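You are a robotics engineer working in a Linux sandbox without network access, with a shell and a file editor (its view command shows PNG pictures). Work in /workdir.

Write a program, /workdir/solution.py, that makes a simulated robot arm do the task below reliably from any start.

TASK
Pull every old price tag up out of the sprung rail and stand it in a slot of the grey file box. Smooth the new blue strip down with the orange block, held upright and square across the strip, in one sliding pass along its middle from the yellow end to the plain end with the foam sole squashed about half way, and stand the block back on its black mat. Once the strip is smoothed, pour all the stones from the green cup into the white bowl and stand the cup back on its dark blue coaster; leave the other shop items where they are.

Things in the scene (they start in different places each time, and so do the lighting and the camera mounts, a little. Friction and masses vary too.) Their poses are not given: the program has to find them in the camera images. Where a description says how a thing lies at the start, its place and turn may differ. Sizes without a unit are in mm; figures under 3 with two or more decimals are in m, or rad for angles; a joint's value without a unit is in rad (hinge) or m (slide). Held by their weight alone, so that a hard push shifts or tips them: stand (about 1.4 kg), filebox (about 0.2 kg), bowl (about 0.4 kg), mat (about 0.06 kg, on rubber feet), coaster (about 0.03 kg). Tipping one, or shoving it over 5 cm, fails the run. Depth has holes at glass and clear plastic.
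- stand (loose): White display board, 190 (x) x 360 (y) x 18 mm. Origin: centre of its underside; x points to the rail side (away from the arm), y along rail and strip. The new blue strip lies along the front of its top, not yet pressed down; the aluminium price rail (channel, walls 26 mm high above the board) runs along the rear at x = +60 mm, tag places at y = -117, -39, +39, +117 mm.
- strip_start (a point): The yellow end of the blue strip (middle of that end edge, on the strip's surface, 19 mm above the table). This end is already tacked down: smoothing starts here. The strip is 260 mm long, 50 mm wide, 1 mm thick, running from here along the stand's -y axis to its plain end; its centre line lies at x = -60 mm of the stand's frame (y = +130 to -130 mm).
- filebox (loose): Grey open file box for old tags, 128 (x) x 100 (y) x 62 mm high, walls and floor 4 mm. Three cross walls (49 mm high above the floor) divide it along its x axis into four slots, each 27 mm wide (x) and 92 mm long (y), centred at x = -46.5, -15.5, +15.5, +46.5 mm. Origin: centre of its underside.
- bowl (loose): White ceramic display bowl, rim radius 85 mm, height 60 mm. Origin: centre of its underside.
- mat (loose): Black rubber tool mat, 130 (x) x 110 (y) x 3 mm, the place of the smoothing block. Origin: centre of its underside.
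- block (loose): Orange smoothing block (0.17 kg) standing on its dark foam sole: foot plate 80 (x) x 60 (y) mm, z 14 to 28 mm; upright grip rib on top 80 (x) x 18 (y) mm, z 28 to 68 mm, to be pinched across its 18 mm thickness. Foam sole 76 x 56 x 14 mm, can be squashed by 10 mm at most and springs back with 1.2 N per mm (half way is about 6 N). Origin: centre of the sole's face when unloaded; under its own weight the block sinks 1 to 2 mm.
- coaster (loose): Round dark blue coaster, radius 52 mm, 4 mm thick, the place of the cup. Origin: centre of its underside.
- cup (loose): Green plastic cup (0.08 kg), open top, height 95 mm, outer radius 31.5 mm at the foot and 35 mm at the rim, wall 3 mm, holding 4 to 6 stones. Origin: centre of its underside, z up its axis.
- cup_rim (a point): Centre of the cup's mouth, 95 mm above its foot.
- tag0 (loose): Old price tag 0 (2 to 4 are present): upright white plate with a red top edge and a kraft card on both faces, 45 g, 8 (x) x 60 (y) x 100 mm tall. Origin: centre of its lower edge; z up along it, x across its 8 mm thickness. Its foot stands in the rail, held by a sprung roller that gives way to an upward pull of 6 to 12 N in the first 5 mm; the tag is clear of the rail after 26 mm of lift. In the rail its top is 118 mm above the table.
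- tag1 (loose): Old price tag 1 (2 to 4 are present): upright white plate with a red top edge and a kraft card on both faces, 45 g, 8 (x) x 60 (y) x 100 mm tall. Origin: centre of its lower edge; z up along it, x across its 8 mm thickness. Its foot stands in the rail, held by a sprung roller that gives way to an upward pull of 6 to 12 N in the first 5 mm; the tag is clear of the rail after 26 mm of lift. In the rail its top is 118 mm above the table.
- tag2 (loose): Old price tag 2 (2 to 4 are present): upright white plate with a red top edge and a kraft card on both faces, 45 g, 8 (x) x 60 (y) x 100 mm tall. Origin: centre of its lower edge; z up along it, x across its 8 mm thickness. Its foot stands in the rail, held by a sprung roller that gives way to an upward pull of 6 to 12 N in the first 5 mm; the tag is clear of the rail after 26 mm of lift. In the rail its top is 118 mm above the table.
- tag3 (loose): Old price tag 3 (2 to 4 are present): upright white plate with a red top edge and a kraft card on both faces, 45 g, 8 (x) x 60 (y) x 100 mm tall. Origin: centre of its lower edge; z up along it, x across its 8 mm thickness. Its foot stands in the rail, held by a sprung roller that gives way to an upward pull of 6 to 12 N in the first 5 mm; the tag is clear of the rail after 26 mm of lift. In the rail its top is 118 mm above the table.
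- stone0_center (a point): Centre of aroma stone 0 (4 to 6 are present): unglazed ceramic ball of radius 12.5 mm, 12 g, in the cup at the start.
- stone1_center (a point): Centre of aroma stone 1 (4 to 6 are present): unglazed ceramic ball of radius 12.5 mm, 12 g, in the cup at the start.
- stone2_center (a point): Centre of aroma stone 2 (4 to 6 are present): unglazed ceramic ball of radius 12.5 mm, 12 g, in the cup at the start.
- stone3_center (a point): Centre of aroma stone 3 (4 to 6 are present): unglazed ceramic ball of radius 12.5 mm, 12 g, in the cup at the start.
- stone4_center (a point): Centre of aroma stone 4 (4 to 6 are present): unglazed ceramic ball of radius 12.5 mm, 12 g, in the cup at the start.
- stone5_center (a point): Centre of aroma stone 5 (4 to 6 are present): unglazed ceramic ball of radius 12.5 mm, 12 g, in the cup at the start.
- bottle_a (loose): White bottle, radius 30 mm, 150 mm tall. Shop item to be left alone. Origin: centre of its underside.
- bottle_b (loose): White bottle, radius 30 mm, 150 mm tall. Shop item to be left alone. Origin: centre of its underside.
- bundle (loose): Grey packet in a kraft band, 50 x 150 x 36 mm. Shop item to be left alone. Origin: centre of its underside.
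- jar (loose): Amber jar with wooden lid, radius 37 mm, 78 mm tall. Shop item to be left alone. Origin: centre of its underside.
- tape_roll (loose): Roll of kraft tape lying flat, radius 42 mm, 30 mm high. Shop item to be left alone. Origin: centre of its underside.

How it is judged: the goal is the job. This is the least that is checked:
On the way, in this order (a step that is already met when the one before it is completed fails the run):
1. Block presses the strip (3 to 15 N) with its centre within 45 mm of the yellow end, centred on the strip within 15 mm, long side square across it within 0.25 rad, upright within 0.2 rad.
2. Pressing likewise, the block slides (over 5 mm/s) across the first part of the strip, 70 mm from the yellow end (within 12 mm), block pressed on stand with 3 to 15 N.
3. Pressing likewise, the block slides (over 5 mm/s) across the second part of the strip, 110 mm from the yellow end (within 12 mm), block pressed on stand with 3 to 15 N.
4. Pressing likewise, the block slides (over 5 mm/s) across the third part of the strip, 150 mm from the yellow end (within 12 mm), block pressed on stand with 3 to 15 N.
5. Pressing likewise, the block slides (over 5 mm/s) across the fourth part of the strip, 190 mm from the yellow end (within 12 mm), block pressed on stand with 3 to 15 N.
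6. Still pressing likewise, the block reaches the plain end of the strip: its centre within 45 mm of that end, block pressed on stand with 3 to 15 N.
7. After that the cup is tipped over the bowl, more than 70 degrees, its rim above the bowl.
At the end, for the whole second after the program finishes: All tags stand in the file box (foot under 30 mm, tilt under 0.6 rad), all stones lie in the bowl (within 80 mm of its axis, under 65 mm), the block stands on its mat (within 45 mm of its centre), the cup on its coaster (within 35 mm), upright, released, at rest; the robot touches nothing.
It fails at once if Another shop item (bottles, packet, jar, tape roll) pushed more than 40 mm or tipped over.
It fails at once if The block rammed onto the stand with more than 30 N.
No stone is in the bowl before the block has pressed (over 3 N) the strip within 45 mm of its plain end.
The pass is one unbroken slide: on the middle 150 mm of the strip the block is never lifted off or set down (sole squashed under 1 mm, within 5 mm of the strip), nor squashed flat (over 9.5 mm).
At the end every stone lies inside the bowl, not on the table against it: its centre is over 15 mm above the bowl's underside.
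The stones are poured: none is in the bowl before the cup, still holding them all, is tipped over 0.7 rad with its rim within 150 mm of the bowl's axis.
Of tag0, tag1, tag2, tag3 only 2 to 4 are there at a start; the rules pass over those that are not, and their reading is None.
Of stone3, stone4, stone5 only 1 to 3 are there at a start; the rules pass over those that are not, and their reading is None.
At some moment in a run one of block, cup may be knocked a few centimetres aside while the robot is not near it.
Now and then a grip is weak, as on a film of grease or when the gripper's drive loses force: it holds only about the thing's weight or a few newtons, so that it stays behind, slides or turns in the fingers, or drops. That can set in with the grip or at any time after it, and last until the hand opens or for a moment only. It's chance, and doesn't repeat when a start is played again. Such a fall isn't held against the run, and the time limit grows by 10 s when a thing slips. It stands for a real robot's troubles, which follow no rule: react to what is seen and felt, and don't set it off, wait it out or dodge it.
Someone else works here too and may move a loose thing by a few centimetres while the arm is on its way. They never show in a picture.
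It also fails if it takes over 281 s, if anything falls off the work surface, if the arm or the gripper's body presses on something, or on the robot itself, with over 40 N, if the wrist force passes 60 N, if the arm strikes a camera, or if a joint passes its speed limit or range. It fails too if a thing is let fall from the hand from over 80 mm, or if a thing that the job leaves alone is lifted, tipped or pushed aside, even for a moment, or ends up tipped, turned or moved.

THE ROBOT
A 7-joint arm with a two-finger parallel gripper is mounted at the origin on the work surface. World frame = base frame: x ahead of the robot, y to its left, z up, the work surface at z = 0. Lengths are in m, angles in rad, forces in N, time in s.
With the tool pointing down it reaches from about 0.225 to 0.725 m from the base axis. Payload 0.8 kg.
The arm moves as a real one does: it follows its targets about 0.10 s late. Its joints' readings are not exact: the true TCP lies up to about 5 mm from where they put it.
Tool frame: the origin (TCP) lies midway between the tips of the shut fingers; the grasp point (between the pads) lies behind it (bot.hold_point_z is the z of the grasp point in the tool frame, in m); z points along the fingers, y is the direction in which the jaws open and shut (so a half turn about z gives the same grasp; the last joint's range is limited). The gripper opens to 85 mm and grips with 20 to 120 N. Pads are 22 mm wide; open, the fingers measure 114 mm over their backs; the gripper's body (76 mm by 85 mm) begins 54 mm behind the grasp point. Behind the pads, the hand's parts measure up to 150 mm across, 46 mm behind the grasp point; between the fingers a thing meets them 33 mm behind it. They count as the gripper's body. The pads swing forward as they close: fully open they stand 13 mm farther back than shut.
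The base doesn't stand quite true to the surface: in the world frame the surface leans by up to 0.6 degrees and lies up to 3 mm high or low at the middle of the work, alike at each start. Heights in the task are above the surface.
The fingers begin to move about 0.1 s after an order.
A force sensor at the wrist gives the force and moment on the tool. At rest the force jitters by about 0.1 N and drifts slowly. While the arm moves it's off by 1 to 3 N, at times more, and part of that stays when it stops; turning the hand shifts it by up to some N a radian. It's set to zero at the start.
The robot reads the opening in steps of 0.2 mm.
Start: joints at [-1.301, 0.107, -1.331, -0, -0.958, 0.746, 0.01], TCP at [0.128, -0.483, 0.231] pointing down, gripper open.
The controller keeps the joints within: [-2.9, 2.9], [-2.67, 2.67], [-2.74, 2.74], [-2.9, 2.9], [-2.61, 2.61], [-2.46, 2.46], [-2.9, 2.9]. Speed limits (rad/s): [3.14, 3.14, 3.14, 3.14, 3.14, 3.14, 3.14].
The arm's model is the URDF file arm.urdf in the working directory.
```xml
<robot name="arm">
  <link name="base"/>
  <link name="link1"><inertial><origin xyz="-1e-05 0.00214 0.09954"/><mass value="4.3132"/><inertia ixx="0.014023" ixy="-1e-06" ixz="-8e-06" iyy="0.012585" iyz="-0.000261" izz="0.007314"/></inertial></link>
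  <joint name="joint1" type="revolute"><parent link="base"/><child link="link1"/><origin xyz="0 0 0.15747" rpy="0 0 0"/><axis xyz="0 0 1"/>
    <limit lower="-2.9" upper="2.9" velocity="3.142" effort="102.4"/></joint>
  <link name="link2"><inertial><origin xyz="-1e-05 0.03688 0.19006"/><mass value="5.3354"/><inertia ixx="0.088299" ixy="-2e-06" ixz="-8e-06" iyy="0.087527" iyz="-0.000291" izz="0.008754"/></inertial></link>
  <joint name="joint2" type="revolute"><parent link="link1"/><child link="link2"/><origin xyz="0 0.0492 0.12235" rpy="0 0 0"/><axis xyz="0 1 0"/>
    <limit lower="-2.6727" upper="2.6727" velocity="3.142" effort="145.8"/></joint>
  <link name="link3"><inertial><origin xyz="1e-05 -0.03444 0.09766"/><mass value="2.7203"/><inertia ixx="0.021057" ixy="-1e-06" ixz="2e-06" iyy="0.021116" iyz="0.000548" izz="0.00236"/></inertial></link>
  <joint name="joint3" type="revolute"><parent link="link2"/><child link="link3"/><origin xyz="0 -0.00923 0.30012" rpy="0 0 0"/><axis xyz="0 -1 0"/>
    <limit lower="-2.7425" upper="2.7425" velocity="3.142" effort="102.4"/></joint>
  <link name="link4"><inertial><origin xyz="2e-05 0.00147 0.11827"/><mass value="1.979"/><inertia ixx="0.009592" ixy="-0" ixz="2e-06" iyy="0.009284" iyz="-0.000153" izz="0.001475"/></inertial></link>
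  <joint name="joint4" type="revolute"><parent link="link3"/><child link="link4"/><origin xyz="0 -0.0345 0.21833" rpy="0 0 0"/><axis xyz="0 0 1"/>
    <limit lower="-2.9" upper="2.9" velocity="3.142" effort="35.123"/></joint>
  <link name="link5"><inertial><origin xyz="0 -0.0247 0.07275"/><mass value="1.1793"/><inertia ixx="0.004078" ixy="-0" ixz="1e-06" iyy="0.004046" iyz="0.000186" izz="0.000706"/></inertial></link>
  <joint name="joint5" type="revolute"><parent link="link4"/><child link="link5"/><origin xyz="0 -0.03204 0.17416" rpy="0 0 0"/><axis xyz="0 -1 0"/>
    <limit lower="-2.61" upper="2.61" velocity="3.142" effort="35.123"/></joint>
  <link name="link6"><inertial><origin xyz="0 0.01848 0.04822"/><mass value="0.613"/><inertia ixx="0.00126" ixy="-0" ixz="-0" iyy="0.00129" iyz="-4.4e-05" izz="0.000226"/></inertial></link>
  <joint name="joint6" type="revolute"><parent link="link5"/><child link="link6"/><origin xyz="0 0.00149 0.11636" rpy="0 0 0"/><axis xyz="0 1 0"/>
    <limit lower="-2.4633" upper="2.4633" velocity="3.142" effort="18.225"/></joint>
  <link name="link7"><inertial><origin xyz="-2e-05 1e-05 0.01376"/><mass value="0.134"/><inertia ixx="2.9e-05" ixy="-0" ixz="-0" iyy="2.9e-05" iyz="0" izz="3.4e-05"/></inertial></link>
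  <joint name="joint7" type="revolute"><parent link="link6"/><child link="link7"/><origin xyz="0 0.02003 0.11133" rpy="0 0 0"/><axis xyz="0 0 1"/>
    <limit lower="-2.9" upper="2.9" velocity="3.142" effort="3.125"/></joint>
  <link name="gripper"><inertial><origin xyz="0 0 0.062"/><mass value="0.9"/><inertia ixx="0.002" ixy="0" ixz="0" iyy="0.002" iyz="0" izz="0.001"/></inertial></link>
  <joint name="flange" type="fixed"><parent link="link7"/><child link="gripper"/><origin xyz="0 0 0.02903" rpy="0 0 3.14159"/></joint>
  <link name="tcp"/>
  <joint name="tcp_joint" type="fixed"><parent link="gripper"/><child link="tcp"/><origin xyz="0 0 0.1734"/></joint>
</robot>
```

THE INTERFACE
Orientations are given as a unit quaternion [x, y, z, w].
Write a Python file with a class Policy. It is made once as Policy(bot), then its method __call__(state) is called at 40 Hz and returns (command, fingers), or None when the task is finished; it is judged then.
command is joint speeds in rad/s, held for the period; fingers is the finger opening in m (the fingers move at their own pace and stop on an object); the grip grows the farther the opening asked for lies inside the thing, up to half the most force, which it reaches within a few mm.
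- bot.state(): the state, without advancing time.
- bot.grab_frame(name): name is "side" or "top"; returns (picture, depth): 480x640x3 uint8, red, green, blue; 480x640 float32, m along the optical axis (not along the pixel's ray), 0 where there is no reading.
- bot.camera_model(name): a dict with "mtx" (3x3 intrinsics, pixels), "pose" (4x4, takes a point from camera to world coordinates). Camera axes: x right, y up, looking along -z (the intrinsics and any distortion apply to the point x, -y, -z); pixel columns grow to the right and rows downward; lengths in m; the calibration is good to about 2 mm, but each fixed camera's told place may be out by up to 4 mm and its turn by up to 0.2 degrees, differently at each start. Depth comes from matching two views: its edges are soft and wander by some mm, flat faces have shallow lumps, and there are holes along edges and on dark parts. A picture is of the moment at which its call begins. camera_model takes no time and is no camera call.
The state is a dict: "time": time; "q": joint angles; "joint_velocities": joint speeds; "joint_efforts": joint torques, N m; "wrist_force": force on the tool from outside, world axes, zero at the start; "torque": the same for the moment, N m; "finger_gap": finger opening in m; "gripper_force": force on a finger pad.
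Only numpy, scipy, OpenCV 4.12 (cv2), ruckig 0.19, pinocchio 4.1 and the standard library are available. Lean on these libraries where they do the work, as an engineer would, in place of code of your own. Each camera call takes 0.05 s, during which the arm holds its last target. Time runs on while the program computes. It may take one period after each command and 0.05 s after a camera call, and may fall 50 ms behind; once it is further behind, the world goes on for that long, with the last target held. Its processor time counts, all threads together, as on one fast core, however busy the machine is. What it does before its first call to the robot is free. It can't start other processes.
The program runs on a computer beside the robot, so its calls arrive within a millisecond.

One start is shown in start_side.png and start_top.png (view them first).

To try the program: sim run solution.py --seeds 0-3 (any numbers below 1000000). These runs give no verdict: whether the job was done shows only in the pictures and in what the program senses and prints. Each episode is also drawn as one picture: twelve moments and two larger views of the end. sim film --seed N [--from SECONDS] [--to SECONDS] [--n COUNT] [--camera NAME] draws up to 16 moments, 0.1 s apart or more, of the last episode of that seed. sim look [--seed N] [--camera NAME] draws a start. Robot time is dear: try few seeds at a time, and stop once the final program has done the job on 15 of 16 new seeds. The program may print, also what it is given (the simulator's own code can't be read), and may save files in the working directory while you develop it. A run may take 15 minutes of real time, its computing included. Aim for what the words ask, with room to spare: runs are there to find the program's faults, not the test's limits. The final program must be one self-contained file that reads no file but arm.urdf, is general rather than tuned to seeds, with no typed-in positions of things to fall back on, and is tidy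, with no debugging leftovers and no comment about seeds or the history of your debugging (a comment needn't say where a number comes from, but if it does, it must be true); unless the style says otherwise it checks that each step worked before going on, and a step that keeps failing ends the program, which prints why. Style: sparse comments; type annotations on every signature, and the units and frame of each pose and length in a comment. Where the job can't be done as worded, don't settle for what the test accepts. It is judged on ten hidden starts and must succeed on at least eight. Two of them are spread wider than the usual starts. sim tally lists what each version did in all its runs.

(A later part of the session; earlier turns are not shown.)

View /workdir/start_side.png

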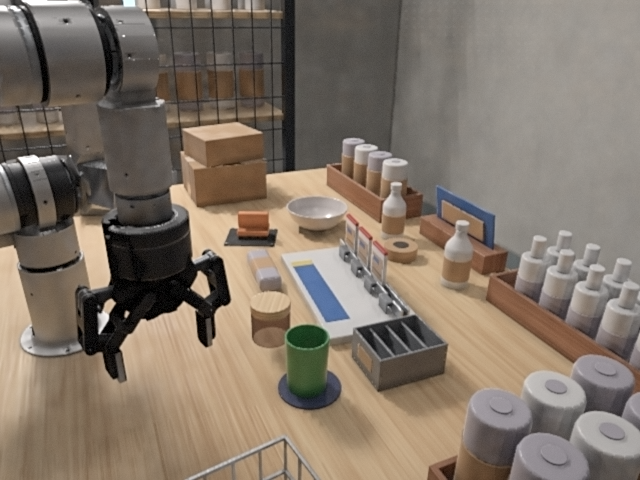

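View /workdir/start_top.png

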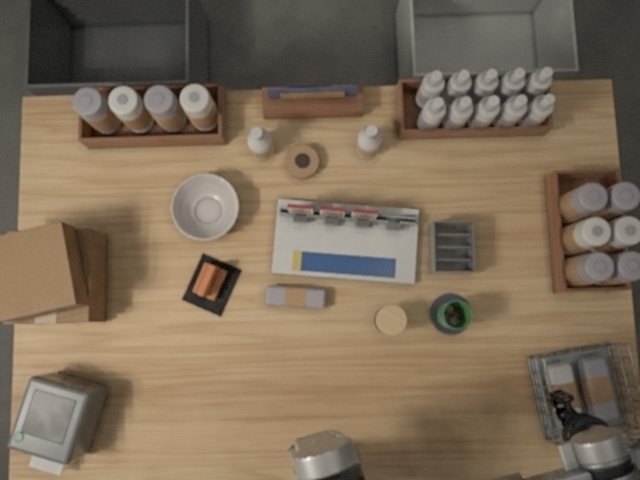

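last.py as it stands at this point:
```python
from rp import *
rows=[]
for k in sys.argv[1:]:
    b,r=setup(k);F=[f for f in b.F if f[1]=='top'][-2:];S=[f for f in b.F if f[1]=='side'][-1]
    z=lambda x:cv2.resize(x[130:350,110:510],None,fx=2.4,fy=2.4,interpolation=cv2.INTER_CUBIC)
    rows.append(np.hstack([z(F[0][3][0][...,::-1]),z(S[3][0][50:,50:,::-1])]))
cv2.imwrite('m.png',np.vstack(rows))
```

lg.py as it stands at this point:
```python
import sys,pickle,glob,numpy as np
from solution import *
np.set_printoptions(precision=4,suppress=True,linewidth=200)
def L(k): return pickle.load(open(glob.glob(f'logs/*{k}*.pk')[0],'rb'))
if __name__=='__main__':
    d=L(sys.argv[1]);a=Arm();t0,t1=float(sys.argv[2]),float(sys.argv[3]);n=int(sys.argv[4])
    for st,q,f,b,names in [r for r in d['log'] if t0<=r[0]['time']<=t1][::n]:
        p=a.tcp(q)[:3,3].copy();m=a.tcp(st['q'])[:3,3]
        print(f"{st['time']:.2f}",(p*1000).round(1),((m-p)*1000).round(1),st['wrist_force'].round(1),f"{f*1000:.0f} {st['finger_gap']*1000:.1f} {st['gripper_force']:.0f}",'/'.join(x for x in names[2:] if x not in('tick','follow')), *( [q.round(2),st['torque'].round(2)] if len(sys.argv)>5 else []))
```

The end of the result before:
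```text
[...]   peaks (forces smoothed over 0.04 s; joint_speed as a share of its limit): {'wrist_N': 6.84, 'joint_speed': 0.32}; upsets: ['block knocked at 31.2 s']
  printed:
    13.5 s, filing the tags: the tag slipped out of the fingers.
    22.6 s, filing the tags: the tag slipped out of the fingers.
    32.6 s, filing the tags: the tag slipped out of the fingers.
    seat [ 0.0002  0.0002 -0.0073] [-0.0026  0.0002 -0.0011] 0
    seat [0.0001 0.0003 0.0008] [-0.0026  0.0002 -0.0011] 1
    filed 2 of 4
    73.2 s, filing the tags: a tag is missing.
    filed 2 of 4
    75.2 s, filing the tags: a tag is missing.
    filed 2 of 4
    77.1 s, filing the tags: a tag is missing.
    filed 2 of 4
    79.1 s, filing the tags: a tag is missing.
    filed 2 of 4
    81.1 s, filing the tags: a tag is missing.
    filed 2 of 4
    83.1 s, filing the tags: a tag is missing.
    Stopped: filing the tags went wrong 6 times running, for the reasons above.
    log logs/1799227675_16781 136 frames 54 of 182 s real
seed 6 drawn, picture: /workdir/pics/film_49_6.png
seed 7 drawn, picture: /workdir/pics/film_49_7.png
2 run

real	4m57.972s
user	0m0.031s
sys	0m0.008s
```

```bash
cd /workdir; python3 last.py 16782 16781; python3 lg.py 16782 87.5 91 5; python3 lg.py 16782 107 112 5
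```

View /workdir/m.png

```text
87.50 [ 429.2 -267.8   35.9] [0.5 0.  2.8] [-0.5 -0.5  0.4] 78 78.0 0 file_next_tag/fetch_stray_tag/grip_edges/touch/line
87.62 [ 429.2 -267.8   33.4] [0.4 0.2 2.5] [-0.  -1.3  0.5] 78 78.0 0 file_next_tag/fetch_stray_tag/grip_edges/touch/line
87.75 [ 429.2 -267.8   30.9] [0.5 0.3 2.4] [-0.3 -0.6  0.7] 78 78.0 0 file_next_tag/fetch_stray_tag/grip_edges/touch/line
87.88 [ 429.2 -267.9   28.4] [0.4 0.2 2.3] [-0.4 -0.7  0.3] 78 78.0 0 file_next_tag/fetch_stray_tag/grip_edges/touch/line
88.00 [ 429.2 -267.9   25.9] [0.3 0.1 2.3] [-0.2 -0.5  0.2] 78 78.0 0 file_next_tag/fetch_stray_tag/grip_edges/touch/line
88.12 [ 429.2 -267.9   23.4] [0.3 0.1 2.3] [-0.1 -0.3  0.4] 78 78.0 0 file_next_tag/fetch_stray_tag/grip_edges/touch/line
88.25 [ 429.2 -267.9   20.9] [0.3 0.1 2.3] [-0.3 -0.4  0.2] 78 78.0 0 file_next_tag/fetch_stray_tag/grip_edges/touch/line
88.38 [ 429.2 -268.    18.4] [0.2 0.1 2.2] [-0.3 -0.6  0.1] 78 78.0 0 file_next_tag/fetch_stray_tag/grip_edges/touch/line
88.50 [ 429.2 -268.    15.9] [0.2 0.1 2.2] [-0.1 -0.5  0.8] 78 78.0 0 file_next_tag/fetch_stray_tag/grip_edges/touch/line
88.62 [ 429.2 -268.    13.4] [0.2 0.1 2.3] [-0.5 -1.3  0.4] 78 78.0 0 file_next_tag/fetch_stray_tag/grip_edges/touch/line
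88.75 [ 429.2 -268.    10.9] [0.3 0.1 2.3] [-0.5 -0.4  0.2] 78 78.0 0 file_next_tag/fetch_stray_tag/grip_edges/touch/line
88.88 [ 429.2 -268.1    8.4] [0.3 0.1 2.2] [-0.6 -0.6  0.6] 78 78.0 0 file_next_tag/fetch_stray_tag/grip_edges/touch/line
89.00 [ 429.2 -268.1    5.9] [0.3 0.1 2.2] [-0.2 -0.7  0.7] 78 78.0 0 file_next_tag/fetch_stray_tag/grip_edges/touch/line
89.12 [ 429.2 -268.1    3.4] [0.3 0.1 2.3] [-0.4 -0.8  0.2] 78 78.0 0 file_next_tag/fetch_stray_tag/grip_edges/touch/line
89.25 [ 429.2 -268.1    1.1] [0.3 0.1 2.1] [-0.3 -0.6  0.3] 78 78.0 0 file_next_tag/fetch_stray_tag/grip_edges/touch/line
89.38 [ 429.2 -268.1    0.9] [0.2 0.  0.4] [-1.2  1.   2.7] 78 78.0 1 file_next_tag/fetch_stray_tag/grip_edges/touch/wait
89.50 [ 429.2 -268.1    0.9] [ 0.4 -0.   0.3] [-1.   1.   2.6] 78 78.0 1 file_next_tag/fetch_stray_tag/grip_edges/touch/wait
89.62 [ 429.2 -268.1    2.1] [ 0.4  0.  -0.8] [-1.   1.   2.5] 78 78.0 1 file_next_tag/fetch_stray_tag/grip_edges/line
89.75 [ 429.2 -268.1    5.8] [ 0.4  0.1 -4.3] [-0.3  0.3  0.1] 78 78.0 0 file_next_tag/fetch_stray_tag/grip_edges/line
89.88 [ 429.2 -268.1    9.6] [ 0.4 -0.  -4.4] [ 0.1 -0.5  0.5] 78 78.0 0 file_next_tag/fetch_stray_tag/grip_edges/line
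90.00 [ 429.2 -268.    11.9] [-0.6 -0.4 -3. ] [-0.  -0.4 -0.3] 78 78.0 0 file_next_tag/fetch_stray_tag/grip_edges/line
90.12 [ 429.2 -268.    11.9] [-0.3 -0.2 -0.7] [ 0.  -0.5  0.3] 0 78.0 0 file_next_tag/fetch_stray_tag/grip_edges/grip
90.25 [ 429.2 -268.    11.9] [-0.8 -0.1 -0.8] [-0.5 -0.4  0.1] 0 65.2 0 file_next_tag/fetch_stray_tag/grip_edges/grip
90.38 [ 429.2 -268.    11.9] [ 1.3 -0.7  1.8] [ 3.2 -0.4  9.7] 0 48.9 5 file_next_tag/fetch_stray_tag/grip_edges/grip
90.50 [ 429.2 -268.    11.9] [-2.  -2.9  3.8] [-4.1  1.9 10.9] 0 29.3 5 file_next_tag/fetch_stray_tag/grip_edges/grip
90.62 [ 429.2 -268.    11.9] [ 1.8 -2.2  4.8] [ 3.3 -1.5  9.4] 0 9.2 4 file_next_tag/fetch_stray_tag/grip_edges/grip
90.75 [ 429.2 -268.    11.9] [ 2.4 -1.6  4.6] [1.4 0.1 9. ] 0 0.2 4 file_next_tag/fetch_stray_tag/grip_edges/grip
90.88 [ 429.2 -268.    11.9] [ 2.5 -1.6  4.6] [0.9 0.7 9.6] 24 0.0 5 back_out/open
91.00 [ 429.2 -268.    11.9] [ 0.8 -2.2  4.7] [-2.6  2.3 12.9] 24 5.8 6 back_out/open
107.01 [ 427.  -284.   169.5] [-2.3 -0.8 -1.9] [ 0.5 -0.3  0. ] 78 78.0 0 file_next_tag/fetch_stray_tag/grip_edges/travel
107.13 [ 427. -284.  165.] [-0.6 -0.4  3.7] [-0.6 -0.2  0.2] 78 78.0 0 file_next_tag/fetch_stray_tag/grip_edges/travel
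107.26 [ 427.  -284.   146.2] [ 2.6 -0.7 20.5] [-0.3 -0.3  2.6] 78 78.0 0 file_next_tag/fetch_stray_tag/grip_edges/travel
107.38 [ 427.  -284.   113.2] [ 2.3 -0.6 32.8] [ 0.1 -0.6 -0.2] 78 78.0 0 file_next_tag/fetch_stray_tag/grip_edges/travel
107.51 [ 427. -284.   77.] [ 2.9 -0.1 35.4] [ 0.6 -1.2  1.3] 78 78.0 0 file_next_tag/fetch_stray_tag/grip_edges/travel
107.63 [ 427.  -283.9   51.9] [ 1.9  0.5 24. ] [-0.  -1.2  2.2] 78 78.0 0 file_next_tag/fetch_stray_tag/grip_edges/travel
107.76 [ 427.  -283.9   42.3] [1.1 1.1 8.6] [ 0.2  0.1 -0.9] 78 78.0 0 file_next_tag/fetch_stray_tag/grip_edges/travel
107.88 [ 427.  -283.9   41.7] [1.1 1.1 0.3] [-0.4 -0.4 -0.6] 78 78.0 0 file_next_tag/fetch_stray_tag/grip_edges/touch/wait
108.01 [ 427.  -283.9   41.7] [2.1 0.6 1. ] [ 0.2 -0.5  0.8] 78 78.0 0 file_next_tag/fetch_stray_tag/grip_edges/touch/feel
108.13 [ 427.  -284.    41.7] [1.2 0.4 0.3] [-0.3 -0.8  0.1] 78 78.0 0 file_next_tag/fetch_stray_tag/grip_edges/touch/line
108.26 [ 427.  -284.    39.7] [0.9 0.3 2. ] [ 0.2 -0.6  0.5] 78 78.0 0 file_next_tag/fetch_stray_tag/grip_edges/touch/line
108.38 [ 427.  -284.    37.2] [1.  0.  3.3] [ 0.1 -0.9  0.2] 78 78.0 0 file_next_tag/fetch_stray_tag/grip_edges/touch/line
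108.51 [ 427.  -284.    34.7] [0.4 0.  2.8] [-0.1 -0.7  0.6] 78 78.0 0 file_next_tag/fetch_stray_tag/grip_edges/touch/line
108.63 [ 427.  -284.    32.2] [0.4 0.1 2.5] [ 0.  -0.9  0.1] 78 78.0 0 file_next_tag/fetch_stray_tag/grip_edges/touch/line
108.76 [ 427.  -284.1   29.7] [0.3 0.1 2.4] [-0.4 -0.6  0.9] 78 78.0 0 file_next_tag/fetch_stray_tag/grip_edges/touch/line
108.88 [ 427.  -284.1   27.2] [0.3 0.1 2.3] [-0.5 -0.8  0.5] 78 78.0 0 file_next_tag/fetch_stray_tag/grip_edges/touch/line
109.01 [ 427.  -284.1   24.7] [0.3 0.1 2.3] [-0.7 -0.5  0.3] 78 78.0 0 file_next_tag/fetch_stray_tag/grip_edges/touch/line
109.13 [ 427.  -284.1   22.2] [0.3 0.1 2.3] [-0.1 -0.8  0.7] 78 78.0 0 file_next_tag/fetch_stray_tag/grip_edges/touch/line
109.26 [ 427.  -284.2   19.7] [0.3 0.1 2.3] [-0.3 -0.4  0.2] 78 78.0 0 file_next_tag/fetch_stray_tag/grip_edges/touch/line
109.38 [ 427.  -284.2   17.2] [0.3 0.1 2.3] [-0.3 -0.5  0.2] 78 78.0 0 file_next_tag/fetch_stray_tag/grip_edges/touch/line
109.51 [ 427.  -284.2   14.7] [0.3 0.1 2.3] [-0.4 -0.5  0.2] 78 78.0 0 file_next_tag/fetch_stray_tag/grip_edges/touch/line
109.63 [ 427.  -284.2   12.2] [0.3 0.1 2.3] [-0.2 -0.4  0.7] 78 78.0 0 file_next_tag/fetch_stray_tag/grip_edges/touch/line
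109.76 [ 427.  -284.2    9.7] [0.3 0.1 2.3] [-0.6  0.   0.5] 78 78.0 0 file_next_tag/fetch_stray_tag/grip_edges/touch/line
109.88 [ 427.  -284.3    7.2] [0.3 0.1 2.3] [ 0.  -0.7  0.7] 78 78.0 0 file_next_tag/fetch_stray_tag/grip_edges/touch/line
110.01 [ 427.  -284.3    4.7] [0.3 0.1 2.3] [-0.1 -0.5  0.1] 78 78.0 0 file_next_tag/fetch_stray_tag/grip_edges/touch/line
110.13 [ 427.  -284.3    2.2] [0.3 0.1 2.3] [ 0.1 -0.7  0.3] 78 78.0 0 file_next_tag/fetch_stray_tag/grip_edges/touch/line
110.26 [ 427.  -284.3    0.7] [0.3 0.1 1.3] [-0.2 -0.3  0.5] 78 78.0 0 file_next_tag/fetch_stray_tag/grip_edges/touch/line
110.38 [ 427.4 -284.3    2.1] [ 0.1 -0.1 -0.5] [-3.2  2.5  5. ] 78 78.0 2 file_next_tag/fetch_stray_tag/grip_edges/line
110.51 [ 427.4 -284.3    5.7] [ 0.  -0.  -3.9] [ 0.  -1.   0.8] 78 78.0 0 file_next_tag/fetch_stray_tag/grip_edges/line
110.63 [ 427.4 -284.3    6.6] [-0.7 -0.2 -2.3] [-0.6 -0.7  0.7] 0 78.0 0 file_next_tag/fetch_stray_tag/grip_edges/grip
110.76 [ 427.4 -284.3    6.6] [-0.8  0.  -1.3] [-0.  -0.6 -0.2] 0 75.6 0 file_next_tag/fetch_stray_tag/grip_edges/grip
110.88 [ 427.4 -284.3    6.6] [-0.6 -0.1 -0.6] [-1.  -1.1  4.3] 0 58.1 47 file_next_tag/fetch_stray_tag/grip_edges/grip
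111.01 [ 427.4 -284.3    6.6] [-0.2  0.  -0.4] [-0.  -0.7  0.5] 0 57.5 64 file_next_tag/fetch_stray_tag/grip_edges/grip
111.13 [ 427.4 -284.3    8.4] [-0.2  0.1 -2.2] [-0.  -0.6  0.6] 0 57.5 64 file_next_tag/fetch_stray_tag/grip_edges/lift_off/line
111.26 [ 427.4 -284.3   17. ] [-1.1  0.6 -9.1] [ 0.4 -1.  -1.9] 0 57.5 64 file_next_tag/fetch_stray_tag/grip_edges/lift_off/line
111.38 [ 427.4 -284.3   27. ] [-0.2  0.2 -9.5] [-0.4 -0.2 -0.4] 0 57.5 64 file_next_tag/fetch_stray_tag/grip_edges/lift_off/line
111.51 [ 427.4 -284.3   37. ] [ 0.4  0.1 -8.8] [-0.6 -0.7 -0.3] 0 57.5 64 file_next_tag/fetch_stray_tag/grip_edges/lift_off/line
111.63 [ 427.4 -284.3   45.2] [ 0.1  0.  -7.1] [-0.6 -0.6 -0.3] 0 57.5 64 file_next_tag/fetch_stray_tag/grip_edges/lift_off/line
111.76 [ 427.4 -284.3   46.6] [ 0.9 -0.1 -0.5] [-0.2 -0.5 -0.3] 0 57.5 64 file_next_tag/fetch_stray_tag/grip_edges/lift_off/line
111.88 [ 427.4 -284.3   46.6] [0.1 0.1 0.1] [-1.2 -0.2 -0.4] 0 57.5 64 file_next_tag/seat_tag/find/look/wait
```

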